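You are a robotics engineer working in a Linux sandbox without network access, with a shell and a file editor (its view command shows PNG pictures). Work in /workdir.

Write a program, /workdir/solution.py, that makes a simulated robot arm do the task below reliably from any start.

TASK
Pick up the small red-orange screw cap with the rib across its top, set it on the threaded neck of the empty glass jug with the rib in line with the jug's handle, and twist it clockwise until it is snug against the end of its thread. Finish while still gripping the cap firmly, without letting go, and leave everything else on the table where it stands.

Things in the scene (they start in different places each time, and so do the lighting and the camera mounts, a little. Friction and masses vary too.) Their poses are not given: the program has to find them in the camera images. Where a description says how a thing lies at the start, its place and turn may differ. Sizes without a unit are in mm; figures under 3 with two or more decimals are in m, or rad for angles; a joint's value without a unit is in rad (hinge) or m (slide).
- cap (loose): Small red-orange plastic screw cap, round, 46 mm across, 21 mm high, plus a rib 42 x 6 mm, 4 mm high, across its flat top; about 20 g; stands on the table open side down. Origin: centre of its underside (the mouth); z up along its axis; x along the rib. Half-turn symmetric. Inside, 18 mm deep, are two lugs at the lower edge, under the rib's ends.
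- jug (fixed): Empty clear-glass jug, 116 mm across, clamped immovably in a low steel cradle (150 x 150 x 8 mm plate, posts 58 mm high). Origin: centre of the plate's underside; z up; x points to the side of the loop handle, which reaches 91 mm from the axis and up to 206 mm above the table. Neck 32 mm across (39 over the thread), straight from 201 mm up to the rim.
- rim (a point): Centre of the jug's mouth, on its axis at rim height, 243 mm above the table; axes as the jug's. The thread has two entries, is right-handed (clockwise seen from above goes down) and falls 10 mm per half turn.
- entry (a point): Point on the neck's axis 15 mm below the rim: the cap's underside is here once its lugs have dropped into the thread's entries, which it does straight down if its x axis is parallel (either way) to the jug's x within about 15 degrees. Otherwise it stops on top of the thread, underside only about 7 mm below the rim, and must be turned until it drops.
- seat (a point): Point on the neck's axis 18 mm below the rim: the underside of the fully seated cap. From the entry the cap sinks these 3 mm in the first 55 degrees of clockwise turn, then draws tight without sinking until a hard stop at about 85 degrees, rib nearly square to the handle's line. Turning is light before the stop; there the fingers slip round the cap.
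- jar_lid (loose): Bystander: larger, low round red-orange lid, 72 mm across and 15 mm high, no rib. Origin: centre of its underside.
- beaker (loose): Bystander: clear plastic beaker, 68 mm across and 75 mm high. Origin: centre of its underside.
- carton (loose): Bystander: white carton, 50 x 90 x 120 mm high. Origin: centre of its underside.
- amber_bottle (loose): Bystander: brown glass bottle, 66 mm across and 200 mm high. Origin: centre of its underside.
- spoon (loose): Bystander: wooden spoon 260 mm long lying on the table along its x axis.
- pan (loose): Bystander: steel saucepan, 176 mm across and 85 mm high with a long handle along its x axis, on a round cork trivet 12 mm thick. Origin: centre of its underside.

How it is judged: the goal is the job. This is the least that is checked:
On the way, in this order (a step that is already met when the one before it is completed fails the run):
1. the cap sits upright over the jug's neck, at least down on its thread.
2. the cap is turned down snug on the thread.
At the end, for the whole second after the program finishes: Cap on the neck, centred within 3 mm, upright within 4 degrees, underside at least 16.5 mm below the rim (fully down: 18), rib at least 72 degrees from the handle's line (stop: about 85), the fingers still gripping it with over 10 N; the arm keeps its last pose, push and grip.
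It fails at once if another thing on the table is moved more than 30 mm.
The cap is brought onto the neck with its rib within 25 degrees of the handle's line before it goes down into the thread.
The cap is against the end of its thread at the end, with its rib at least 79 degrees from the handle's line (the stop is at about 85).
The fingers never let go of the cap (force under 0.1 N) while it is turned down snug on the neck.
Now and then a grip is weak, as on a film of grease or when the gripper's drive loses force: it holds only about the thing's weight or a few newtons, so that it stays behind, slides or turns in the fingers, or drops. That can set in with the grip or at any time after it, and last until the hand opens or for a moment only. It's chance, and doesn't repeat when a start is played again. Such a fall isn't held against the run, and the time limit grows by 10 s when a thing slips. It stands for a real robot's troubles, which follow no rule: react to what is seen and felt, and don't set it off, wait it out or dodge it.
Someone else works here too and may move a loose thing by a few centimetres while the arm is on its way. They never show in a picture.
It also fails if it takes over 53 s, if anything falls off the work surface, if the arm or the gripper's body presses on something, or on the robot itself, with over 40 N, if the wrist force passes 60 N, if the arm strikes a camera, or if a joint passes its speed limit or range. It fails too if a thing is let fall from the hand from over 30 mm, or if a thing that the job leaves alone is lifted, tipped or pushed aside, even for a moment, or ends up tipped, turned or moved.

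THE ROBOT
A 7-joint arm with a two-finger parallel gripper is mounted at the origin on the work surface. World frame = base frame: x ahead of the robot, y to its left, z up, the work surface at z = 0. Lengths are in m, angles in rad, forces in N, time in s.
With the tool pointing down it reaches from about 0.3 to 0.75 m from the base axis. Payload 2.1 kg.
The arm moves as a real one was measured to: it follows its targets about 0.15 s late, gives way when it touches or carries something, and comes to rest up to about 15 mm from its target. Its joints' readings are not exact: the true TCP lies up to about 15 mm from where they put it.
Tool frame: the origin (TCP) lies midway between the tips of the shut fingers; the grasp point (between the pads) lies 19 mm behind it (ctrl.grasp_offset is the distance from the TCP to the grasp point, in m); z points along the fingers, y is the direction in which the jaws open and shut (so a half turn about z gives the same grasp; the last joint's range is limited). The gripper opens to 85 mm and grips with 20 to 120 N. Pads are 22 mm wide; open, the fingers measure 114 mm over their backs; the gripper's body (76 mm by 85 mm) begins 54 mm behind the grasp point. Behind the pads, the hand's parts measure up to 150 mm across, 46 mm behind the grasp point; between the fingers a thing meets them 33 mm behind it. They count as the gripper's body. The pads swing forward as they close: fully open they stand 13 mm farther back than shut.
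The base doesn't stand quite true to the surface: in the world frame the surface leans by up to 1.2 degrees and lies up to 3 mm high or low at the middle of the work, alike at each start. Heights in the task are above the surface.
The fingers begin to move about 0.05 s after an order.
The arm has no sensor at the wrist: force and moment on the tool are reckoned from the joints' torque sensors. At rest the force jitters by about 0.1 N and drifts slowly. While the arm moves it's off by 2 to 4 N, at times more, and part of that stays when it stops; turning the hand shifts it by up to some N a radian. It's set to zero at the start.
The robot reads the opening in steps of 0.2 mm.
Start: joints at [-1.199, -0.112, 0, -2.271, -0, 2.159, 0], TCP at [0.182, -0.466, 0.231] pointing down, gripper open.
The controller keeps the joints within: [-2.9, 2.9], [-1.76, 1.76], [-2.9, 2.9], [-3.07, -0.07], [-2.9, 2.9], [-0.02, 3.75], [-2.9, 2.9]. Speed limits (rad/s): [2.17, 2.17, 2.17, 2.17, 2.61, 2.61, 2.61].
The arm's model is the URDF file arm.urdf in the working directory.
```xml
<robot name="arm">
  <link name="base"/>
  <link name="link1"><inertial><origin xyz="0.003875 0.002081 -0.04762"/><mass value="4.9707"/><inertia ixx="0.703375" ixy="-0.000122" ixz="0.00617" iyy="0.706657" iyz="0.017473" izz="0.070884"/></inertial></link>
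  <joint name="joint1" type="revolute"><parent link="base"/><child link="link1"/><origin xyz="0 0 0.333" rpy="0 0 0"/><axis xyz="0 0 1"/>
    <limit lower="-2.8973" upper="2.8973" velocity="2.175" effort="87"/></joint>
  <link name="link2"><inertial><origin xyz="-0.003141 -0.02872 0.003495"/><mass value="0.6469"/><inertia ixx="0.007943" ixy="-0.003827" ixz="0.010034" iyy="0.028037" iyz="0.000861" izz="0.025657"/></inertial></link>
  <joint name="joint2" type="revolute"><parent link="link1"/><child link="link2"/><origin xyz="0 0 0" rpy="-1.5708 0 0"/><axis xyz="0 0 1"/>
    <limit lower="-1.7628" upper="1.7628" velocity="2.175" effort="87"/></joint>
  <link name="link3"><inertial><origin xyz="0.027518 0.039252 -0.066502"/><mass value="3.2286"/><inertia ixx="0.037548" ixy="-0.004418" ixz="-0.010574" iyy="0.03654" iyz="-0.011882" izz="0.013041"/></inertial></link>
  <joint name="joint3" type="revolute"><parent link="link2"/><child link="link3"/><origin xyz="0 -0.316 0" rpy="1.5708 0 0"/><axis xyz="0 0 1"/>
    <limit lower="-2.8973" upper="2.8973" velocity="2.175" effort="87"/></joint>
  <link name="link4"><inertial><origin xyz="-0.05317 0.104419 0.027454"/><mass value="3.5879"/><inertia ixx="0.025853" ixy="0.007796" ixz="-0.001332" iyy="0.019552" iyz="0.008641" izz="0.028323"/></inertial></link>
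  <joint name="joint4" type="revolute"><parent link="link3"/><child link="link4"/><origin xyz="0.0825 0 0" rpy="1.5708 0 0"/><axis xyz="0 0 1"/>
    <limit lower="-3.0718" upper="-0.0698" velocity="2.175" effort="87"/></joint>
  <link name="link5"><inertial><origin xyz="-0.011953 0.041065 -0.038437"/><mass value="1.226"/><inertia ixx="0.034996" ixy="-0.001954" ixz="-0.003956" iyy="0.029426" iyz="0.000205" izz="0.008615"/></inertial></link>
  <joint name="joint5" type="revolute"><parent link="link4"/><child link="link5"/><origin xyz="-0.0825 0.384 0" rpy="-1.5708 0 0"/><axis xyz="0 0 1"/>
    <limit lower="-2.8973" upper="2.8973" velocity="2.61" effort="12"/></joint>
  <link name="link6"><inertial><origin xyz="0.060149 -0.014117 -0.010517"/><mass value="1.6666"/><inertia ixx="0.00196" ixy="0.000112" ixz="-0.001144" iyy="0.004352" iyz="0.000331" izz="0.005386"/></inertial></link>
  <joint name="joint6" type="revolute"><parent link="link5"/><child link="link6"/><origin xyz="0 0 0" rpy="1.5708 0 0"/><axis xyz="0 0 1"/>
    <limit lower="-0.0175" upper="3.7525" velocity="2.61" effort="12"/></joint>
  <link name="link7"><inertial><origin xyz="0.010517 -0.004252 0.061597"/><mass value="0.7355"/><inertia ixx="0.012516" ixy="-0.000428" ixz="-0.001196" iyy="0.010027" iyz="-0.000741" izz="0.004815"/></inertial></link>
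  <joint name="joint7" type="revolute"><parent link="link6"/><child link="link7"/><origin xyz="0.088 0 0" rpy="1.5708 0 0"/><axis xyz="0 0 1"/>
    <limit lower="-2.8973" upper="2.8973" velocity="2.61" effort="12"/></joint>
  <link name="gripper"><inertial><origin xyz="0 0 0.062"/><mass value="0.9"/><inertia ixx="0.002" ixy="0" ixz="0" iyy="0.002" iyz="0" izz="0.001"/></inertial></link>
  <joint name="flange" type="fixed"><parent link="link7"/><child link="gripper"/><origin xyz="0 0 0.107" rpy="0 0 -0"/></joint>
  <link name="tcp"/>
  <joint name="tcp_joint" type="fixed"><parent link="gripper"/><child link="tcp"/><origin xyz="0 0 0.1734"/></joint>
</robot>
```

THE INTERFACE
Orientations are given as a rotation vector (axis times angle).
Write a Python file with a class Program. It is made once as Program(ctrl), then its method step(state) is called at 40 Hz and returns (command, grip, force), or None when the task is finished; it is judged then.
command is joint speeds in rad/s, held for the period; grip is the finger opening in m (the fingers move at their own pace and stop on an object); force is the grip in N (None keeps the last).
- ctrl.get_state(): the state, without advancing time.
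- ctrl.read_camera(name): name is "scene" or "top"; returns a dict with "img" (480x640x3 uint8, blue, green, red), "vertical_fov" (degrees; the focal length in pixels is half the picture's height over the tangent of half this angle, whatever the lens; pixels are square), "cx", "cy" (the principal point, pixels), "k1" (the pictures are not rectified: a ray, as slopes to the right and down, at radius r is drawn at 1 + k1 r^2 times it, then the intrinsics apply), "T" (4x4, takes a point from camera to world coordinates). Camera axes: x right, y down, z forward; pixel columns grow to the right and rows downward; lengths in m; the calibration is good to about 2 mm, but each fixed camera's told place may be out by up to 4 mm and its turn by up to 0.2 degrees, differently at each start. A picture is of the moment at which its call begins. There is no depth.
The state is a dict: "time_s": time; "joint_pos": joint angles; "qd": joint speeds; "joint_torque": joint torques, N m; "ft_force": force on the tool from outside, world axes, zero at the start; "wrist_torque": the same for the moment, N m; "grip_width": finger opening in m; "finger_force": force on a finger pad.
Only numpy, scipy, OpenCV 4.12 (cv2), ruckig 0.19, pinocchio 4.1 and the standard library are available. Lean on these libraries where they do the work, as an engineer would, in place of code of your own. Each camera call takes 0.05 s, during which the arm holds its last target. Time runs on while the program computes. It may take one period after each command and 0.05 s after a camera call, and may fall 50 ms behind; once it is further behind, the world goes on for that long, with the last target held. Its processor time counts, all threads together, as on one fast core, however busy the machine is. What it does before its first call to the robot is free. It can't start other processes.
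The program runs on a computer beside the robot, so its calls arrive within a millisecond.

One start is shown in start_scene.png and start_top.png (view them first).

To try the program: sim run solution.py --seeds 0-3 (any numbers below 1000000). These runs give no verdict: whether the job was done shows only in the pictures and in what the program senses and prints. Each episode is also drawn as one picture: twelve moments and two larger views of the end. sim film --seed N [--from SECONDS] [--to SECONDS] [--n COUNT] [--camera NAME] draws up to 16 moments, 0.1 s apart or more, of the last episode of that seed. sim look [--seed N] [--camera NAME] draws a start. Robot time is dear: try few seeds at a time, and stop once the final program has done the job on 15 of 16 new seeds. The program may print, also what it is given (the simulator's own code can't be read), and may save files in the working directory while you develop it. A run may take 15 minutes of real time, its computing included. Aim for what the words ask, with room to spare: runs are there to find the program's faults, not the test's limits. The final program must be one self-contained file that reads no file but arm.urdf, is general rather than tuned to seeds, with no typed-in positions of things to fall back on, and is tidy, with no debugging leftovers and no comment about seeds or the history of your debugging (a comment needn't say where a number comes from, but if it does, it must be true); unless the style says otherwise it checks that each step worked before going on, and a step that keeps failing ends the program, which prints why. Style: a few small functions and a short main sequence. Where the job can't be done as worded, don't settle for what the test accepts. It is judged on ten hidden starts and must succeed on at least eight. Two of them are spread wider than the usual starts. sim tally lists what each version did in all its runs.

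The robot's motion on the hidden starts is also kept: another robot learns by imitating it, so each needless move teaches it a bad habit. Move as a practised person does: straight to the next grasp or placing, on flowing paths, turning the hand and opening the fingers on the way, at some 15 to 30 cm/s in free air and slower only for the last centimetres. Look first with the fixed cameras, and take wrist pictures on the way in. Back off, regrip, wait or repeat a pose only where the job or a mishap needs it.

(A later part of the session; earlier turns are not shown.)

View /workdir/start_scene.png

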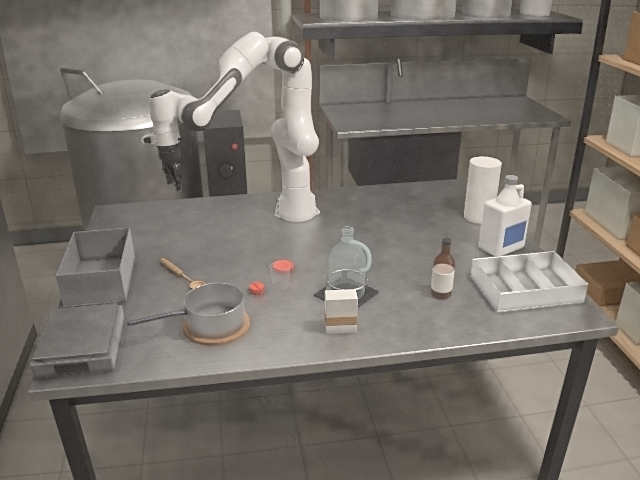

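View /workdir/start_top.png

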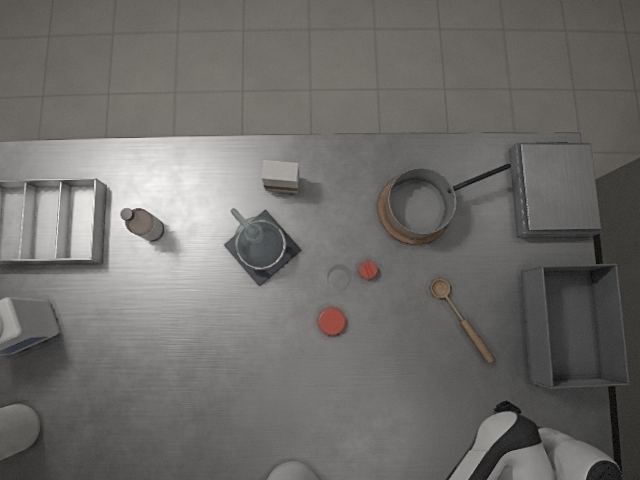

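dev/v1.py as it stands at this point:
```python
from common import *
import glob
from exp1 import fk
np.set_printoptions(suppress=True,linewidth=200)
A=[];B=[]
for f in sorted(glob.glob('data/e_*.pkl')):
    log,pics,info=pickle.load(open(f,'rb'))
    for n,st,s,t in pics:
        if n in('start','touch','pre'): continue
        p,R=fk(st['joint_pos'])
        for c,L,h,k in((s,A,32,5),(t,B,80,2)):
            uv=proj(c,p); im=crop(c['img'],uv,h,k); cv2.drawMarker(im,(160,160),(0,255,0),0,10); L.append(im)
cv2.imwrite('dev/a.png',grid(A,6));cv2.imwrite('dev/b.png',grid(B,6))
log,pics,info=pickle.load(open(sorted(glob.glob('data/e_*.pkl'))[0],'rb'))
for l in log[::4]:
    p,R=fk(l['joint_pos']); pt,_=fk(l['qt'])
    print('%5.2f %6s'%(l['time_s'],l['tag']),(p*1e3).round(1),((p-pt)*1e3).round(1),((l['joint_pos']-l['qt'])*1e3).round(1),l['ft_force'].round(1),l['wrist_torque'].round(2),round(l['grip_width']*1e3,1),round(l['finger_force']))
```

```bash
cd /workdir; python3 dev/v1.py
```

View /workdir/dev/a.png

View /workdir/dev/b.png

```text
 0.00        [ 181.6 -465.8  229.8] [0. 0. 0.] [0. 0. 0. 0. 0. 0. 0.] [0. 0. 0.] [ 0.    0.01 -0.  ] 85.5 0
 0.50        [ 181.6 -465.8  229.8] [-0. -0. -0.] [-0.  0. -0.  0.  0. -0.  0.] [ 0.  -0.1 -0.2] [ 0.01 -0.01  0.01] 85.0 0
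 0.60        [ 181.6 -465.8  229.8] [-0.  0. -0.] [-0. -0. -0. -0.  0. -0.  0.] [ 0.1 -0.1 -0.2] [ 0.01 -0.    0.01] 85.0 0
 0.70        [ 181.6 -465.8  229.8] [-0.  0. -0.] [-0.   0.2 -0.   0.3  0.  -0.4 -0. ] [ 0.2  0.1 -0.1] [ 0.   -0.01  0.  ] 85.0 0
 0.80        [ 181.6 -465.8  229.8] [-0.  0.  0.] [-0.   1.   0.   1.5  0.  -2.  -0. ] [ 0.1  0.1 -0. ] [ 0.    0.01 -0.  ] 85.0 0
 0.90        [ 181.6 -465.7  229.8] [-0.  0. -0.] [-0.   1.9 -0.   2.7  0.  -3.5  0. ] [0.1 0.1 0. ] [0.01 0.   0.01] 85.0 0
 1.00     go [ 181.6 -465.8  229.8] [-0.1 -0.   0. ] [-0.3  2.1 -0.   3.1  0.  -4.   0.8] [ 0.   0.1 -0. ] [0.01 0.02 0.01] 85.0 0
 1.10     go [ 181.6 -465.8  229.8] [-1.3 -0.6  0.3] [-2.9  1.8  0.   3.7  0.  -4.8  8.9] [ 0.2 -0.  -0. ] [0.   0.   0.01] 85.0 0
 1.20     go [ 181.6 -465.8  229.8] [-4.8 -2.1  1.3] [-10.4   1.1  -0.    5.5   0.   -7.3  32. ] [ 0. -0. -0.] [0.01 0.02 0.01] 85.0 0
 1.30     go [ 182.1 -465.6  229.8] [-10.7  -4.7   3. ] [-23.3  -0.5  -0.    8.5   0.  -11.8  72.3] [-0.7 -0.4  0. ] [-0.02  0.07 -0.01] 85.0 0
 1.40     go [ 185.5 -464.   229.4] [-17.1  -7.4   5.3] [-37.3  -3.1   0.   11.9   0.  -18.7 118.8] [-1.1 -0.7  0.1] [-0.04  0.07  0.01] 85.0 0
 1.50     go [ 192.8 -460.   227.8] [-23.   -9.2   7.3] [-50.4  -6.8   0.8  14.1   0.  -28.  169.7] [-1.8 -1.9  0.1] [-0.01  0.03  0.04] 85.0 0
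 1.60     go [ 203.9 -453.7  225.1] [-28.7 -10.2   9. ] [-63.2 -11.9   2.6  14.4   0.  -39.  221.9] [-1.7 -0.8  0.5] [-0.03  0.07 -0.01] 85.0 0
 1.70     go [ 218.5 -446.5  221.4] [-33.7 -11.6  10.7] [-75.  -18.8   4.6  11.7   0.  -46.  271.5] [-2.6 -0.9  0.1] [-0.06 -0.02 -0.06] 85.0 0
 1.80     go [ 236.3 -438.4  216.7] [-38.  -13.2  11.9] [-84.8 -27.4   6.5   5.2  -0.  -48.5 315.7] [-1.7 -1.6  0.6] [-0.06  0.04  0.01] 85.0 0
 1.90     go [ 256.9 -428.9  211.1] [-41.3 -14.2  12.8] [-91.7 -37.5   8.1  -4.4  -0.  -48.6 352.3] [-1.6  0.1  0.8] [-0.15  0.03 -0.12] 85.0 0
 2.00     go [ 279.4 -418.1  204.6] [-43.7 -14.3  13.1] [-95.  -49.    9.5 -18.5   0.  -44.6 379.7] [-1.4  0.3  0.4] [-0.17  0.   -0.11] 85.0 0
 2.10     go [ 302.9 -405.8  197.2] [-45.4 -13.   12.4] [-94.8 -62.1  10.8 -37.9  -0.  -35.7 396.4] [-1.6  0.3 -0. ] [-0.14 -0.04 -0.13] 85.0 0
 2.20     go [ 326.8 -393.1  190. ] [-46.  -11.   11.8] [-91.2 -74.   11.7 -56.5  -0.  -26.5 401.1] [-2.3  0.6 -0.1] [-0.11 -0.06 -0.18] 85.0 0
 2.30     go [ 351.1 -381.5  184. ] [-44.8  -9.5  12. ] [-85.  -81.5  12.4 -68.2   0.  -19.9 393.3] [-2.2  0.7  0.8] [-0.18 -0.12 -0.18] 85.0 0
 2.40     go [ 374.8 -370.8  178.1] [-42.1  -8.   11.8] [-76.6 -83.3  12.6 -73.8   0.  -15.  373. ] [-1.   1.4  0.9] [-0.21 -0.12 -0.05] 85.0 0
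 2.50     go [ 396.9 -361.   172. ] [-38.2  -6.2  10.7] [-66.8 -79.6  12.6 -74.4   0.  -10.9 341.2] [-2.   1.  -0.3] [-0.12 -0.16 -0.1 ] 85.0 0
 2.60     go [ 416.9 -352.4  166.1] [-33.2  -4.2   8.8] [-56.2 -71.4  12.6 -70.4   0.   -7.8 299.7] [-1.9  0.7  1. ] [-0.19 -0.26 -0.09] 85.0 0
 2.70     go [ 434.1 -345.1  160.9] [-27.5  -2.    6.7] [-45.5 -60.1  12.6 -62.2   0.   -6.3 250.7] [-1.7  0.9  1. ] [-0.19 -0.28 -0.06] 85.0 0
 2.80     go [ 448.2 -339.5  156.7] [-21.5   0.1   4.6] [-35.4 -47.4  12.6 -51.    0.   -6.1 197.6] [-2.5  1.4  0.1] [-0.15 -0.29 -0.03] 85.0 0
 2.90     go [ 459.  -335.7  153.5] [-15.6   1.8   2.8] [-26.4 -34.5  12.6 -38.7   0.   -6.  144.4] [-2.6  2.1 -0.6] [-0.18 -0.23  0.05] 85.0 0
 3.00     go [ 466.4 -333.4  151.3] [-10.3   3.1   1.1] [-19.1 -22.8  12.6 -27.    0.   -5.8  95.9] [-2.7  0.8  0.7] [-0.17 -0.34 -0.03] 85.0 0
 3.10     go [ 470.7 -332.5  149.9] [-6.5  3.8 -0.1] [-14.3 -13.9  12.6 -17.9   0.   -5.8  57.7] [-2.6  0.8  0.1] [-0.16 -0.28 -0.01] 85.0 0
 3.20   rest [ 472.5 -332.6  149.4] [-4.7  3.7 -0.6] [-12.6  -9.4  12.6 -13.    0.   -5.8  34.6] [-2.8  1.1  0.5] [-0.19 -0.3   0.01] 85.0 0
 3.30   rest [ 472.9 -332.9  149.5] [-4.4  3.5 -0.5] [-12.6  -8.6  12.6 -11.7   0.   -5.8  24.4] [-2.8  1.   0.8] [-0.21 -0.26  0.02] 85.0 0
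 3.40   rest [ 473.  -333.   149.6] [-4.3  3.4 -0.4] [-12.6  -8.6  12.5 -11.4   0.   -5.8  20.6] [-2.2  1.1  0.7] [-0.21 -0.24  0.04] 85.0 0
 3.50   rest [ 473.  -333.   149.6] [-4.2  3.4 -0.4] [-12.6  -8.6  12.6 -11.4   0.   -5.8  19.2] [-2.2  0.8  0.8] [-0.2  -0.27  0.01] 85.0 0
 3.60   rest [ 473.  -333.   149.6] [-4.3  3.4 -0.4] [-12.6  -8.6  12.5 -11.4   0.   -5.8  18.7] [-2.2  0.9  1. ] [-0.19 -0.26  0.02] 85.0 0
 3.70   rest [ 473.  -333.   149.6] [-4.2  3.4 -0.4] [-12.5  -8.6  12.5 -11.4  -0.   -5.8  18.5] [-2.2  0.8  1. ] [-0.19 -0.27  0.02] 85.0 0
 3.90   down [ 473.  -333.   149.6] [-4.3  3.4  0.6] [-12.6 -10.1  12.6 -10.6  -0.   -8.1  18.4] [-2.2  0.8  1.1] [-0.2  -0.26  0.03] 85.0 0
 4.00   down [ 473.  -333.   149.6] [-4.3  3.4  6.6] [-12.6 -19.1  12.5  -6.3  -0.  -21.4  18.4] [-2.2  0.9  1.2] [-0.22 -0.27  0.03] 85.0 0
 4.10   down [ 472.7 -332.8  148.6] [-4.5  3.6 18.2] [-12.6 -37.2  12.5   2.   -0.  -49.5  18.4] [-1.3  0.6  2.1] [-0.22 -0.27  0.03] 85.0 0
 4.20   down [ 472.1 -332.3  143.4] [-5.1  4.1 31.5] [-12.6 -58.5  12.5  11.8   0.  -86.6  18.4] [-3.1  1.9  3.6] [-0.24 -0.38  0.08] 85.0 0
 4.30   down [ 472.2 -332.3  130.7] [-5.   4.  40.7] [ -12.6  -74.8   12.6   16.2    0.  -111.    18.4] [-1.1  1.   2.8] [-0.24 -0.28  0.07] 85.0 0
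 4.40   down [ 471.9 -332.   109.8] [-5.4  4.4 41.7] [ -12.6  -80.9   12.5   11.2   -0.  -115.3   18.3] [-0.3  2.1  2.6] [-0.29 -0.28  0.15] 85.0 0
 4.50   down [ 471.4 -331.5   85. ] [-5.8  4.9 35.5] [ -12.6  -73.8   12.6    3.4    0.  -102.8   18.1] [-3.1  2.8  1.2] [-0.3  -0.33  0.15] 85.0 0
 4.60   down [ 471.6 -331.4   61.4] [-5.7  4.9 24.5] [-12.6 -54.1  12.6  -0.3   0.  -80.4  17.9] [-1.5  1.   0.2] [-0.23 -0.26  0.05] 85.0 0
 4.70   down [ 471.9 -331.6   42.5] [-5.4  4.8 11.5] [-12.6 -28.2  12.5  -1.2   0.  -52.8  17.8] [-1.1  0.5  0.1] [-0.22 -0.26  0.03] 85.0 0
 4.80   down [ 472.  -331.6   30.5] [-5.2  4.7  0.5] [-12.6  -5.9  12.4  -1.4   0.  -28.5  17.7] [-1.4  1.5 -0.4] [-0.24 -0.24  0.09] 85.0 0
 4.90   down [ 472.4 -331.9   26.4] [-4.8  4.4 -3.6] [-12.6   2.9  12.4  -1.4   0.  -17.2  17.6] [-1.6  1.3  0.4] [-0.25 -0.28  0.06] 85.0 0
 5.00   down [ 473.4 -332.6   27. ] [-3.8  3.8 -3. ] [-12.5   3.1  12.4   0.4   0.  -16.2  17.6] [-2.1  2.2  0.3] [-0.25 -0.22  0.12] 85.0 0
 5.10   down [ 474.4 -333.3   27.8] [-2.9  3.1 -2.2] [-12.6   3.   12.4   2.5   0.  -16.2  17.6] [-2.   1.8 -0.3] [-0.24 -0.18  0.09] 85.0 0
 5.20   down [ 474.5 -333.4   27.9] [-2.7  3.  -2.1] [-12.6   3.   12.4   2.8   0.  -16.2  17.6] [-2.2  2.  -0.3] [-0.23 -0.19  0.1 ] 85.0 0
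 5.30   down [ 474.5 -333.4   27.9] [-3.4  3.8 -2.7] [-12.2   1.9  12.4  -1.1   0.  -13.5  18. ] [-2.2  1.9 -0.2] [-0.23 -0.2   0.1 ] 85.0 0
 5.40   down [ 474.5 -333.4   27.9] [-5.1  5.6 -3.9] [-11.3  -0.8  12.4 -10.3  -0.   -6.9  18.9] [-2.5  2.  -0.1] [-0.22 -0.18  0.1 ] 85.0 0
 5.50   down [ 475.5 -334.3   28.8] [-4.5  5.1 -3.4] [-11.1  -1.3  12.2  -9.8   0.   -5.5  18.9] [-3.   2.  -0.4] [-0.22 -0.19  0.08] 85.0 0
 5.60   down [ 477.3 -336.1   30.5] [-2.7  3.3 -1.7] [-11.1  -1.3  11.5  -5.3   0.   -5.5  18.3] [-2.8  2.2 -0.6] [-0.26 -0.19  0.11] 85.0 0
 5.70   down [ 478.  -336.8   31.1] [-2.   2.6 -1. ] [-11.1  -1.3  11.3  -3.6   0.   -5.5  18.1] [-2.7  2.  -0.1] [-0.25 -0.2   0.11] 85.0 0
 5.80   down [ 478.  -336.8   31.1] [-2.   2.5 -1. ] [-11.1  -1.3  11.3  -3.6  -0.   -5.5  18. ] [-2.8  2.  -0. ] [-0.24 -0.21  0.11] 85.0 0
 5.90   down [ 478.  -336.8   31.1] [-2.   2.5 -1. ] [-11.1  -1.3  11.2  -3.6   0.   -5.5  18. ] [-2.9  2.3 -0.1] [-0.24 -0.21  0.11] 85.0 0
 6.00   down [ 478.  -336.8   31.1] [-1.7  2.4 -0.6] [-11.1  -1.5  11.2  -2.3   0.   -7.   18.1] [-2.8  2.2 -0.1] [-0.24 -0.22  0.12] 85.0 0
 6.10   down [ 478.  -336.8   31.1] [-1.3  2.1  0. ] [-11.   -1.7  11.2  -0.6   0.   -8.9  18.1] [-2.7  2.4 -0. ] [-0.24 -0.2   0.11] 85.0 0
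 6.20   down [ 478.  -336.8   31.1] [-1.3  2.1  0.1] [-11.   -1.7  11.3  -0.4   0.   -9.1  18.1] [-2.6  2.3 -0. ] [-0.24 -0.21  0.11] 85.0 0
 6.30   down [ 478.  -336.8   31.1] [-1.3  2.1  0.1] [-11.   -1.7  11.2  -0.4  -0.   -9.1  18.1] [-2.5  2.1 -0.1] [-0.24 -0.2   0.11] 85.0 0
 6.40   down [ 478.  -336.8   31.1] [-1.3  2.1  0.1] [-11.   -1.7  11.2  -0.4  -0.   -9.1  18.1] [-2.7  2.  -0. ] [-0.23 -0.2   0.11] 85.0 0
 6.50   down [ 478.  -336.8   31.1] [-1.3  2.1  0.1] [-11.   -1.7  11.3  -0.4   0.   -9.1  18.1] [-2.8  2.  -0.2] [-0.23 -0.2   0.1 ] 85.0 0
 6.70  touch [ 478.  -336.8   31.1] [-1.3  2.1  1.4] [-11.   -4.5  11.3  -0.6   0.  -11.6  18.1] [-2.6  2.  -0.1] [-0.23 -0.21  0.11] 85.0 0
 6.80  touch [ 478.  -336.8   31.1] [-1.3  2.1  4. ] [-11.  -10.1  11.3  -1.1   0.  -16.8  18.1] [-2.5  2.  -0.1] [-0.24 -0.21  0.12] 85.0 0
 6.90  touch [ 477.7 -336.6   30.3] [-1.6  2.3  6. ] [-11.  -14.5  11.2  -1.7  -0.  -21.9  18.1] [-2.4  2.1  0.4] [-0.25 -0.21  0.1 ] 85.0 0
 7.00  touch [ 476.7 -335.9   28.1] [-2.6  3.   6.4] [-11.  -16.3  11.3  -2.3   0.  -26.9  18.1] [-2.2  1.1  1.6] [-0.23 -0.3   0.03] 85.0 0
 7.10  touch [ 475.5 -335.    25. ] [-3.8  3.9  6. ] [-11.  -16.7  11.2  -3.    0.  -31.6  18.1] [-2.6  0.7  1. ] [-0.2  -0.28  0.  ] 85.0 0
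 7.20  touch [ 474.9 -334.6   22.1] [-4.3  4.3  5.7] [-11.  -16.9  11.3  -3.7   0.  -32.9  18. ] [-3.3  1.7  1.6] [-0.27 -0.37  0.07] 85.0 0
 7.30  touch [ 474.8 -334.5   19.4] [-4.5  4.4  5.7] [-11.  -17.3  11.3  -4.5  -0.  -32.7  18.1] [-2.8  1.3  1.6] [-0.23 -0.36  0.05] 85.0 0
 7.40  touch [ 474.7 -334.4   16.8] [-4.6  4.5  5.8] [-11.  -17.9  11.3  -5.3   0.  -32.3  18. ] [-2.4  2.5  1.4] [-0.3  -0.31  0.15] 85.0 0
 7.50  touch [ 474.6 -334.3   14.2] [-4.7  4.6  5.8] [-11.  -18.5  11.3  -6.2   0.  -31.9  18. ] [-2.8  2.   1.1] [-0.26 -0.3   0.1 ] 85.0 0
 7.60  touch [ 474.5 -334.2   11.6] [-4.8  4.7  5.9] [-11.  -19.1  11.3  -7.2   0.  -31.2  18. ] [-2.4  1.4  1.6] [-0.23 -0.34  0.07] 85.0 0
 7.70  touch [ 474.4 -334.1    9. ] [-4.9  4.8  6. ] [-11.  -19.7  11.3  -8.2   0.  -30.7  18. ] [-2.   1.   0.4] [-0.21 -0.23  0.04] 85.0 0
 7.80  touch [ 474.2 -334.     6.4] [-5.   4.9  6. ] [-11.  -20.3  11.2  -9.2   0.  -30.1  17.9] [-2.3  1.8  0.3] [-0.24 -0.24  0.1 ] 85.0 0
 7.90  touch [ 474.1 -333.8    3.8] [-5.2  5.1  6.1] [-11.  -20.9  11.3 -10.3  -0.  -29.4  17.9] [-2.3  1.   0.7] [-0.22 -0.27  0.01] 85.0 0
 8.00  touch [ 473.9 -333.7    1.1] [-5.4  5.2  6.1] [-11.  -21.5  11.3 -11.4   0.  -28.8  17.9] [-1.6  0.7  1.4] [-0.22 -0.3   0.02] 85.0 0
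 8.10  touch [ 473.9 -333.7   -1.5] [-5.4  5.2  6.2] [-11.  -21.9  11.2 -12.    0.  -28.5  17.9] [-1.9  1.3  2.2] [-0.25 -0.36  0.07] 85.0 0
 8.20  touch [ 473.9 -333.7   -4.1] [-5.4  5.2  6.2] [-11.  -22.1  11.2 -12.2   0.  -28.6  17.9] [-2.   1.7  1.4] [-0.24 -0.31  0.08] 85.0 0
 8.30  touch [ 474.1 -333.9   -5.4] [-5.1  5.   5.6] [-11.  -20.5  11.1 -11.7   0.  -26.4  16.5] [-8.4  6.1  8.8] [0.92 0.88 0.25] 85.0 4
 8.40  touch [ 474.1 -333.9   -5.4] [-5.2  5.   5.6] [-11.  -20.5  11.1 -11.7  -0.  -26.4  14.7] [-7.8  5.4  9. ] [0.73 0.82 0.21] 85.0 4
 8.50  touch [ 474.1 -334.    -5.4] [-5.2  4.9  5.6] [-11.  -20.5  11.  -11.7   0.  -26.4  14.2] [-7.3  5.1  9.1] [0.7  0.8  0.18] 85.0 4
 8.60  touch [ 474.1 -334.    -5.3] [-5.2  4.9  5.6] [-11.  -20.5  11.  -11.7  -0.  -26.4  14. ] [-7.5  4.8  8.9] [0.68 0.8  0.2 ] 85.0 4
 8.70  touch [ 474.1 -333.9   -5.4] [-5.2  4.9  5.6] [-11.  -20.5  11.  -11.7  -0.  -26.4  14. ] [-7.5  4.6  8.8] [0.67 0.84 0.17] 85.0 4
 8.90     up [ 474.1 -334.    -5.4] [-5.2  4.9  5.2] [-11.  -19.5  11.  -11.5   0.  -25.6  13.9] [-7.3  4.7  8.5] [0.68 0.88 0.17] 85.0 4
 9.00     up [ 474.1 -334.    -5.3] [-5.2  4.9  1.9] [-11.  -12.   11.   -9.8   0.  -19.7  14. ] [-7.3  4.7  8.6] [0.65 0.86 0.17] 85.0 4
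 9.10     up [ 474.1 -334.    -5.3] [-5.2  4.9 -3.9] [-11.    0.9  11.   -7.3  -0.   -9.4  14. ] [-7.3  4.7  8.5] [0.65 0.87 0.17] 85.0 4
 9.20     up [ 474.4 -334.2   -5. ] [-4.8  4.7 -8.4] [-11.   11.4  11.   -4.8   0.   -0.5  14. ] [-2.8  1.2 -0.3] [-0.18 -0.19  0.02] 85.0 0
 9.30     up [ 476.9 -336.    -3.1] [-2.4  2.9 -8.1] [-11.   15.   11.    1.1   0.    2.5  14. ] [-3.   1.5 -0.9] [-0.2  -0.16  0.05] 85.0 0
 9.40     up [ 479.4 -337.8   -0.5] [ 0.2  1.1 -5.6] [-11.   13.5  11.    5.8   0.    2.5  14. ] [-3.2  1.9 -0.7] [-0.24 -0.2   0.09] 85.0 0
 9.50     up [ 480.3 -338.4    0.9] [ 1.   0.5 -4.1] [-11.   11.2  11.1   6.2   0.    2.5  14. ] [-3.2  1.5 -0.4] [-0.19 -0.17  0.04] 85.0 0
 9.60     up [ 480.3 -338.5    1.1] [ 1.1  0.4 -3.9] [-11.   10.9  11.    6.2   0.    2.5  14. ] [-3.5  1.2 -0.8] [-0.18 -0.17  0.03] 85.0 0
 9.70     up [ 480.3 -338.4    1.1] [ 1.1  0.4 -3.9] [-11.   10.9  11.    6.2   0.    2.5  14. ] [-3.5  1.3 -0.3] [-0.19 -0.2   0.03] 85.0 0
 9.80     up [ 480.3 -338.4    1.1] [ 1.9 -0.1 -4.9] [-11.   15.2  11.   10.4   0.    2.5  14. ] [-3.4  1.3 -0.2] [-0.21 -0.22  0.03] 85.0 0
 9.90     up [ 480.3 -338.5    1.1] [ 5.7 -2.9 -9.5] [-11.   35.4  11.   30.3   0.    2.9  13.9] [-3.4  1.4 -0.5] [-0.19 -0.2   0.03] 85.0 0
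10.00     up [ 480.6 -338.6    1.7] [  7.6  -4.2 -10.9] [-11.1  42.8  11.   38.4   0.    3.2  13.9] [-3.1  1.1 -0.9] [-0.2  -0.2   0.03] 85.0 0
10.10     up [ 480.3 -338.4    4.2] [ 7.3 -4.  -8.4] [-11.1  35.7  11.   33.6  -0.    3.2  13.9] [-1.9  1.1 -1.9] [-0.17 -0.06  0.03] 85.0 0
10.20     up [ 479.2 -337.7    6.9] [ 6.2 -3.2 -5.7] [-11.   26.3  11.   25.8   0.    3.2  13.9] [-1.7  1.  -1.5] [-0.15 -0.02  0.04] 85.0 0
10.30     up [ 478.2 -337.     8.2] [ 5.2 -2.6 -4.4] [-11.1  20.8  11.   20.6   0.    3.2  13.9] [-1.4  0.7 -1.7] [-0.12  0.01  0.03] 85.0 0
10.40     up [ 477.7 -336.6    8.2] [ 4.7 -2.2 -4.4] [-11.   19.6  11.   18.8  -0.    3.2  13.9] [-1.5  0.6 -1.4] [-0.13 -0.04  0.  ] 85.0 0
10.60  close [ 477.4 -336.4    8. ] [ 4.4 -2.  -4.6] [-11.   19.7  11.   18.1   0.    3.2  13.9] [-1.5  0.3 -1.5] [-0.14 -0.06 -0.  ] 82.7 0
10.70  close [ 477.4 -336.4    8. ] [ 4.4 -2.  -4.6] [-11.   19.6  11.   18.1   0.    3.2  13.9] [-1.   0.6 -1.3] [-0.16 -0.05  0.02] 69.3 0
10.80  close [ 477.4 -336.4    8. ] [ 4.4 -2.  -4.6] [-11.   19.6  11.   18.1   0.    3.2  13.9] [-1.2  0.5 -1.2] [-0.14 -0.04  0.02] 55.0 0
10.90  close [ 477.6 -336.6    8.5] [ 4.6 -2.1 -4.1] [-11.   18.8  11.   18.1  -0.    3.2  13.9] [-1.2  0.3 -1.1] [-0.13  0.1   0.04] 43.2 40
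11.00  close [ 477.7 -336.6    8.9] [ 4.7 -2.2 -3.7] [-11.1  17.9  11.   17.7   0.    3.2  13.9] [-1.  -0.1 -1.8] [-0.11 -0.01 -0.04] 43.2 40
11.10  close [ 477.2 -336.3    8.5] [ 4.2 -1.9 -4.1] [-11.1  17.9  11.   16.6   0.    3.2  13.9] [-0.9  0.2 -1.2] [-0.13 -0.03 -0.01] 43.2 40
11.20  close [ 477.  -336.2    8.4] [ 4.  -1.7 -4.2] [-11.   17.9  11.   16.3  -0.    3.2  13.9] [-0.9  0.5 -0.7] [-0.15 -0.06  0.01] 43.2 41
11.30  close [ 477.  -336.2    8.3] [ 4.  -1.7 -4.2] [-11.1  17.9  11.   16.3   0.    3.2  13.9] [-0.9  0.5 -0.6] [-0.15 -0.07  0.01] 43.2 41
11.40  close [ 477.  -336.2    8.3] [ 4.  -1.7 -4.2] [-11.   17.9  11.   16.3  -0.    3.2  13.9] [-0.8  0.4 -0.7] [-0.13 -0.09  0.01] 43.2 41
11.50  close [ 477.  -336.2    8.4] [ 4.  -1.7 -4.2] [-11.   17.9  11.   16.3   0.    3.2  13.9] [-1.   0.2 -0.6] [-0.13 -0.08  0.01] 43.2 41
11.60  close [ 477.  -336.2    8.4] [ 4.  -1.8 -4.2] [-11.1  17.9  11.   16.3   0.    3.2  13.9] [-1.   0.4 -0.7] [-0.14 -0.06  0.01] 43.2 41
11.70   lift [ 477.  -336.2    8.4] [ 4.  -1.7 -4.2] [-11.1  17.9  11.   16.3   0.    3.2  13.9] [-0.9  0.3 -0.7] [-0.15 -0.09  0.  ] 43.2 41
11.90   lift [ 477.  -336.2    8.3] [ 4.  -1.7 -5.5] [-11.   20.6  11.   16.6   0.    5.6  13.9] [-0.9  0.3 -0.6] [-0.14 -0.09  0.01] 43.2 41
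12.00   lift [ 477.  -336.2    8.3] [  3.9  -1.7 -10.9] [-11.1  32.2  11.   17.8   0.   16.   13.9] [-0.8  0.3 -0.7] [-0.15 -0.08  0.01] 43.2 41
12.10   lift [ 477.4 -336.4    9.2] [  4.1  -1.9 -21.4] [-11.1  54.9  11.   19.6   0.   38.3  13.8] [-1.6  0.9 -2.1] [-0.13 -0.02  0.02] 43.2 40
12.20   lift [ 479.3 -337.8   13.8] [  5.8  -3.2 -34.7] [-11.2  83.8  11.   20.3   0.   73.8  13.7] [-2.2  1.3 -3. ] [-0.15 -0.03  0.05] 43.2 40
12.30   lift [ 481.4 -339.3   25. ] [  7.5  -4.5 -47.7] [-11.3 109.9  11.   17.4   0.  109.3  13.6] [-1.6  1.9 -2.8] [-0.19 -0.03  0.1 ] 43.2 40
12.40   lift [ 482.7 -340.4   44.5] [  8.4  -5.4 -57.8] [-11.5 125.   11.    7.7  -0.  137.4  13.4] [-2.1  1.4 -3.2] [-0.18 -0.04  0.06] 43.2 40
12.50   lift [ 483.5 -341.1   71.9] [  8.7  -5.9 -63.4] [-11.7 126.1  11.   -8.9   0.  157.3  13.3] [-0.8  0.8 -3.3] [-0.13  0.06  0.06] 43.2 40
12.60   lift [ 483.8 -341.5  105.5] [  8.6  -6.1 -64.5] [-11.8 114.7  11.  -29.1   0.  167.8  13.1] [-2.4  1.  -2.9] [-0.14 -0.03  0.03] 43.2 40
12.70   lift [ 483.5 -341.4  142.2] [  7.7  -5.8 -62. ] [-12.   94.1  11.  -50.   -0.  169.4  12.9] [-2.7  0.7 -2. ] [-0.13 -0.05 -0.  ] 43.2 40
12.80   lift [ 482.5 -340.9  179.3] [  6.3  -5.  -56.3] [-12.2  68.5  11.  -68.1   0.  163.2  12.8] [-2.5  0.8 -2. ] [-0.08 -0.03 -0.01] 43.2 40
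12.90   lift [ 481.2 -340.1  214.5] [  4.7  -4.1 -48.2] [-12.3  42.5  11.  -79.4   0.  149.7  12.6] [-2.   1.1 -1.5] [-0.11 -0.02  0.03] 43.2 40
13.00   lift [ 480.1 -339.3  245.7] [  3.2  -3.1 -38.2] [-12.3  20.1  11.  -81.1   0.  129.8  12.5] [-2.1  1.  -1.4] [-0.1  -0.    0.04] 43.2 40
13.10   lift [ 479.3 -338.7  271.3] [  2.2  -2.4 -27.3] [-12.3   3.8  11.  -72.7   0.  105.   12.5] [-2.   0.9 -0.2] [-0.11 -0.05  0.  ] 43.2 40
13.20   lift [ 478.9 -338.4  290. ] [  1.7  -2.  -16.7] [-12.2  -5.5  11.  -56.6   0.   78.2  12.4] [-3.1  1.7 -1.3] [-0.12 -0.01  0.06] 43.2 40
13.30   lift [ 478.9 -338.4  301.6] [ 1.7 -2.  -8.1] [-12.2  -8.7  11.  -37.7   0.   53.6  12.4] [-2.1  1.7 -0.4] [-0.14 -0.03  0.08] 43.2 40
13.40   lift [ 478.9 -338.4  306.9] [ 1.6 -2.  -3.1] [-12.2  -8.6  11.  -24.1  -0.   36.9  12.4] [-2.3  0.4 -0.8] [-0.11 -0.07 -0.01] 43.2 40
13.50   lift [ 478.5 -338.1  308. ] [ 1.2 -1.7 -2. ] [-12.2  -8.6  11.  -20.6   0.   31.1  12.4] [-2.6  0.7 -1.2] [-0.11 -0.08  0.01] 43.2 40
13.60   lift [ 478.1 -337.8  307.8] [ 0.9 -1.5 -2.2] [-12.2  -8.6  11.  -20.6   0.   29.5  12.4] [-2.5  0.8 -1.4] [-0.14 -0.07  0.01] 43.2 40
13.70   lift [ 478.1 -337.8  307.8] [ 0.8 -1.4 -2.2] [-12.2  -8.6  11.  -20.6   0.   29.1  12.4] [-2.   0.9 -1.6] [-0.14 -0.04  0.03] 43.2 40
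13.80  carry [ 478.  -337.8  307.8] [ 0.8 -1.4 -2.2] [-12.2  -8.6  11.  -20.6   0.   29.   12.4] [-2.   0.9 -1.6] [-0.14 -0.04  0.04] 43.2 40
14.00  carry [ 478.  -337.8  307.8] [ 0.8 -2.2 -2.1] [-13.3  -7.   11.  -18.4   0.   28.4   8.7] [-1.8  0.8 -1.8] [-0.13 -0.03  0.03] 43.2 40
14.10  carry [ 478.  -337.7  307.8] [ 1.1 -5.9 -1.9] [-18.1   0.   11.   -8.7   0.   25.6  -7.2] [-1.8  0.8 -1.5] [-0.14 -0.03  0.03] 43.2 40
14.20  carry [ 478.2 -336.9  307.7] [  1.9 -13.   -1.3] [-27.5  15.2  11.   12.1  -0.   19.  -42.1] [-1.8  0.4 -1.1] [-0.18 -0.05  0.03] 43.2 40
14.30  carry [ 479.2 -333.9  307.4] [  3.8 -23.2  -0.6] [-40.6  39.5  11.   45.    0.    7.  -97.3] [-2.7  0.7 -0. ] [-0.24 -0.13  0.06] 43.2 40
14.40  carry [ 481.4 -326.8  306.2] [  7.3 -34.6  -0.3] [ -55.    70.7   11.    85.     0.    -7.3 -152.5] [-2.2 -0.9  1. ] [-0.29 -0.25  0.  ] 43.2 40
14.50  carry [ 483.1 -313.   303.8] [ 10.8 -44.4  -0.8] [ -68.9   98.9   11.   118.4    0.   -19.9 -203.5] [-2.2 -1.6 -0.7] [-0.26 -0.18 -0.06] 43.2 40
14.60  carry [ 483.1 -292.   301.8] [ 12.9 -51.7  -0.5] [ -82.2  118.2   11.   141.3    0.   -32.8 -250.5] [-1.  -0.5 -0.2] [-0.29 -0.18  0.02] 43.2 40
14.70  carry [ 481.4 -265.1  300.7] [ 13.5 -56.5   0.9] [ -95.3  127.    11.2  153.     0.   -44.9 -292.1] [-1.1 -1.7 -0.9] [-0.2  -0.13 -0.09] 43.2 40
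14.80  carry [ 478.1 -233.3  299.6] [ 12.7 -59.    2.5] [-107.7  126.5   12.1  154.     0.   -55.7 -326. ] [-2.4 -0.8 -0.6] [-0.21 -0.19 -0.1 ] 43.2 40
14.90  carry [ 473.5 -198.4  298.1] [ 10.7 -59.2   3.8] [-118.   118.6   13.5  146.    -0.   -64.9 -349.7] [-1.7  0.  -1.3] [-0.16 -0.14 -0.04] 43.2 41
15.00  carry [ 468.9 -161.8  295.9] [  8.7 -57.6   4.4] [-124.7  105.3   15.4  131.    -0.   -69.2 -360.7] [-2.   0.7 -0.2] [-0.19 -0.2  -0.04] 43.2 41
15.10  carry [ 465.1 -125.6  293.2] [  7.3 -54.5   4.3] [-126.1   88.2   17.1  110.5    0.   -65.7 -357.5] [-1.6  0.5 -0.3] [-0.13 -0.17 -0.06] 43.2 41
15.20  carry [461.5 -90.5 290.3] [  5.9 -49.6   3.8] [-121.3   69.6   18.    88.1    0.   -59.4 -339.8] [-1.   0.8 -1.1] [-0.05 -0.13 -0.06] 43.2 41
15.30  carry [458.  -58.  287.6] [  4.3 -43.1   3.2] [-110.6   51.6   18.4   67.     0.   -52.8 -308.5] [-0.7  1.5 -0.2] [-0.1  -0.13  0.01] 43.2 40
15.40  carry [454.9 -29.2 285.3] [  2.8 -35.4   2.5] [ -95.2   36.4   18.4   49.4    0.   -46.5 -266. ] [0.  0.4 0.5] [-0.07 -0.12 -0.01] 43.2 40
15.50  carry [452.4  -4.9 283.3] [  1.4 -27.    1.9] [ -76.9   25.6   18.4   36.3    0.   -40.7 -215.8] [-1.2  1.7 -0.9] [ 0.02 -0.1  -0.04] 43.2 40
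15.60  carry [450.7  14.1 281.7] [  0.4 -18.5   1.1] [ -58.    19.6   18.4   27.9    0.   -35.7 -162.5] [-0.5  1.7 -0.2] [-0.03 -0.07  0.  ] 43.2 41
15.70  carry [449.6  27.6 280.4] [ -0.2 -10.6   0.3] [ -40.5   17.5   18.5   23.3   -0.   -31.7 -111.2] [-0.5  0.1  0. ] [ 0.03 -0.09 -0.06] 43.2 40
15.80  carry [449.   35.8 279.6] [-0.6 -4.5 -0.4] [-26.8  17.3  18.5  21.2   0.  -28.9 -68. ] [-1.   1.8 -0.7] [ 0.01 -0.09 -0.05] 43.2 41
15.90  carry [448.8  39.3 279.3] [-0.8 -1.1 -0.7] [-19.   17.2  18.   20.3   0.  -27.5 -39.4] [-0.6  2.   0.3] [-0.14 -0.12 -0.01] 43.2 40
16.00  carry [448.9  39.6 279.3] [-0.8 -0.9 -0.7] [-16.9  17.2  16.3  20.2   0.  -27.1 -28.1] [-0.9  1.   1. ] [-0.19 -0.13 -0.04] 43.2 41
16.10  carry [449.   38.6 279.3] [-0.7 -1.8 -0.7] [-16.9  17.3  14.1  20.2  -0.  -27.  -25.6] [-1.   1.6  0.7] [-0.25 -0.13 -0.05] 43.2 40
16.20  carry [449.   38.2 279.3] [-0.6 -2.3 -0.7] [-16.9  17.2  13.1  20.2  -0.  -27.  -24.9] [-0.6  1.7  0.6] [-0.22 -0.12 -0.  ] 43.2 40
16.30  carry [449.   38.3 279.3] [-0.7 -2.2 -0.7] [-16.8  17.2  13.   20.2   0.  -27.  -24.3] [-0.4  1.6  0.6] [-0.2 -0.1  0. ] 43.2 40
16.40  carry [449.   38.3 279.3] [-0.9 -3.1 -0.9] [-18.7  16.4  13.   18.7   0.  -26.3 -25.8] [-0.4  1.6  0.3] [-0.19 -0.1  -0.  ] 43.2 40
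16.50  carry [449.   38.5 279.3] [-1.2 -4.1 -1.3] [-20.9  15.2  13.1  16.6   0.  -25.2 -28. ] [-0.1  1.4  0.3] [-0.21 -0.08  0.01] 43.2 40
16.60  carry [449.1  39.4 279.4] [-1.2 -3.3 -1.3] [-19.2  15.1  13.1  16.5  -0.  -24.6 -26.3] [-1.   1.5  0.3] [-0.19 -0.14 -0.05] 43.2 41
16.70  carry [449.1  40.5 279.4] [-1.2 -2.2 -1.2] [-16.6  15.1  13.1  16.5   0.  -24.2 -23.9] [-0.4  1.  -0. ] [-0.1  -0.09 -0.02] 43.2 41
16.80  carry [449.2  40.9 279.4] [-1.2 -1.8 -1.2] [-15.8  15.2  13.1  16.5   0.  -24.  -23.2] [-0.7  0.4 -0.3] [-0.07 -0.08 -0.05] 43.2 41
16.90  carry [449.2  40.8 279.4] [-1.2 -1.9 -1.2] [-15.8  15.2  12.9  16.5  -0.  -24.  -23.2] [-0.7  0.2 -0.3] [-0.09 -0.1  -0.05] 43.2 41
17.00  carry [449.2  40.8 279.4] [-1.2 -1.8 -1.3] [-15.8  15.1  12.9  16.3   0.  -24.  -23.1] [-0.7  0.1 -0.3] [-0.09 -0.1  -0.04] 43.2 41
17.10  carry [449.2  40.8 279.4] [-1.5 -1.7 -1.6] [-15.3  14.6  12.9  15.    0.  -23.2 -22.7] [-0.7  0.3 -0.3] [-0.09 -0.09 -0.05] 43.2 41
17.20  carry [449.2  40.8 279.4] [-1.6 -1.5 -1.8] [-15.   14.1  12.9  14.    0.  -22.4 -22.3] [-0.8  0.3 -0.4] [-0.08 -0.1  -0.05] 43.2 41
17.30  carry [449.3  40.7 279.5] [-1.5 -1.7 -1.8] [-15.   14.1  12.6  14.    0.  -22.1 -22.3] [-0.8  0.4 -0.6] [-0.07 -0.1  -0.05] 43.2 41
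17.40  carry [449.4  40.6 279.5] [-1.5 -1.7 -1.7] [-14.9  14.1  12.3  14.    0.  -21.9 -22.3] [-1.   0.5 -0.6] [-0.09 -0.11 -0.05] 43.2 41
17.50  carry [449.4  40.5 279.5] [-1.4 -1.8 -1.7] [-15.   14.1  12.3  14.   -0.  -21.9 -22.3] [-0.8  0.5 -0.6] [-0.08 -0.09 -0.05] 43.2 41
17.60  carry [449.4  40.5 279.5] [-1.4 -1.8 -1.7] [-15.   14.1  12.3  14.    0.  -21.9 -22.3] [-0.8  0.5 -0.6] [-0.08 -0.09 -0.05] 43.2 41
17.80    rim [449.4  40.5 279.5] [-1.4 -1.8 -0.2] [-15.   12.9  12.3  16.8  -0.  -25.9 -22.3] [-0.8  0.5 -0.6] [-0.07 -0.09 -0.06] 43.2 41
17.90    rim [449.4  40.6 279.5] [-1.4 -1.8  1.8] [-15.   11.3  12.3  20.5   0.  -31.2 -22.3] [-1.   0.6 -0.6] [-0.07 -0.08 -0.06] 43.2 41
18.00    rim [449.4  40.6 279.2] [-1.4 -1.8  3.5] [-14.9   9.6  12.3  23.3  -0.  -35.4 -22.3] [-0.5  0.7 -0.3] [-0.09 -0.1  -0.04] 43.2 41
18.10    rim [449.1  40.5 277.8] [-1.7 -1.8  4. ] [-15.    7.9  12.3  23.2  -0.  -36.7 -22.3] [-0.5  1.1  0.5] [-0.18 -0.12 -0.02] 43.2 41
18.20    rim [448.7  40.5 275.8] [-2.2 -1.8  4. ] [-14.9   6.2  12.3  21.4   0.  -36.3 -22.3] [-0.1  1.8  1.6] [-0.31 -0.1   0.03] 43.2 41
18.30    rim [448.3  40.4 273.8] [-2.5 -1.9  4.1] [-15.    4.4  12.2  19.7   0.  -35.7 -22.3] [-0.2  2.3  1.6] [-0.31 -0.1   0.04] 43.2 41
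18.40    rim [448.   40.4 272. ] [-2.8 -1.9  4.3] [-14.9   2.6  12.3  18.3   0.  -35.4 -22.3] [-0.5  2.3  1.6] [-0.32 -0.12  0.  ] 43.2 41
18.50    rim [447.8  40.4 270.3] [-3.  -1.9  4.6] [-14.9   0.8  12.3  17.2   0.  -35.2 -22.3] [-0.7  2.5  1.3] [-0.29 -0.12  0.  ] 43.2 41
18.60    rim [447.5  40.4 268.6] [-3.3 -2.   4.9] [-15.   -1.1  12.3  15.9   0.  -35.  -22.3] [-0.6  2.3  0.7] [-0.26 -0.1  -0.01] 43.2 41
18.70    rim [447.3  40.3 266.7] [-3.5 -2.   5. ] [-15.   -2.4  12.3  15.    0.  -34.8 -22.3] [-0.4  1.4  1.4] [-0.26 -0.09 -0.  ] 43.2 41
18.80    rim [447.3  40.3 264.8] [-3.6 -2.   5. ] [-14.9  -3.   12.2  14.5  -0.  -34.5 -22.3] [-0.4  2.3  1.1] [-0.28 -0.1   0.02] 43.2 41
18.90    rim [447.3  40.3 262.7] [-3.5 -2.   5. ] [-15.   -3.   12.2  14.3  -0.  -34.3 -22.3] [-0.5  2.5  0.9] [-0.27 -0.1  -0.  ] 43.2 41
19.00    rim [447.3  40.3 260.6] [-3.5 -2.   4.9] [-15.   -2.8  12.3  14.3  -0.  -34.2 -22.3] [-0.8  2.5  1. ] [-0.3  -0.12 -0.01] 43.2 41
19.10    rim [447.4  40.3 258.6] [-3.4 -2.   4.9] [-14.9  -2.7  12.3  14.4   0.  -34.3 -22.3] [-1.4  2.3  0.7] [-0.26 -0.13 -0.06] 43.2 41
19.20    rim [447.4  40.3 256.6] [-3.4 -2.   4.9] [-15.   -2.7  12.3  14.4   0.  -34.3 -22.3] [-0.8  2.4  0.6] [-0.23 -0.11 -0.02] 43.2 41
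19.30    rim [447.4  40.3 254.6] [-3.4 -2.   4.9] [-15.   -2.9  12.3  14.4   0.  -34.4 -22.3] [-0.3  2.3  1.1] [-0.28 -0.1   0.02] 43.2 41
19.40    rim [447.4  40.3 252.6] [-3.4 -2.   4.9] [-15.   -3.   12.2  14.3   0.  -34.4 -22.3] [-0.2  1.3  0.9] [-0.21 -0.08  0.  ] 43.2 41
19.50    rim [447.4  40.3 250.6] [-3.4 -2.   4.9] [-15.   -3.1  12.3  14.2  -0.  -34.4 -22.3] [0.1 2.  0.6] [-0.24 -0.07  0.05] 43.2 41
19.60    rim [447.4  40.3 248.7] [-3.4 -2.   4.9] [-14.9  -3.2  12.2  14.2  -0.  -34.4 -22.3] [-2.2  1.8  4.6] [-0.33  0.12 -0.06] 43.2 41
19.70    rim [448.1  40.4 248.6] [-2.7 -2.   6.9] [-15.   -5.2  12.3  16.9   0.  -36.9 -22.3] [-1.9  1.5  3.7] [-0.25 -0.   -0.08] 43.2 41
19.80    rim [448.4  40.4 248.5] [-2.4 -1.9  8.7] [-15.   -7.5  12.3  19.3   0.  -40.  -22.3] [-2.1  1.8  5.8] [-0.25  0.1  -0.06] 43.2 41
19.90    rim [448.8  40.4 248.3] [-2.  -1.9 10.6] [-14.9  -9.9  12.2  21.6   0.  -42.8 -22.3] [-2.3  1.8  7.1] [-0.24  0.17 -0.06] 43.2 41
20.00    rim [449.4  40.5 248.2] [-1.5 -1.8 12. ] [-14.9 -11.7  12.3  23.1   0.  -43.9 -22.3] [-2.2  2.   8.4] [-0.25  0.25 -0.05] 43.2 41
20.10    rim [450.   40.5 248.1] [-0.9 -1.8 11.9] [-15.  -11.7  12.3  22.3   0.  -40.6 -22.3] [-3.1  1.6  9.8] [-0.23  0.24 -0.12] 43.2 41
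20.20    rim [450.3  40.6 248.1] [-0.5 -1.8 11.9] [-15.  -11.7  12.2  22.    0.  -38.9 -22.3] [-3.3  1.5  9.7] [-0.22  0.26 -0.13] 43.2 41
20.30    rim [450.3  40.6 248.1] [-0.5 -1.8 11.9] [-15.  -11.7  12.3  22.    0.  -38.7 -22.3] [-3.3  1.6  9.6] [-0.21  0.25 -0.12] 43.2 41
20.40    rim [450.3  40.6 248.1] [-0.5 -1.8 11.9] [-14.9 -11.7  12.2  22.    0.  -38.7 -22.3] [-3.2  1.7  9.6] [-0.21  0.27 -0.14] 43.2 41
```

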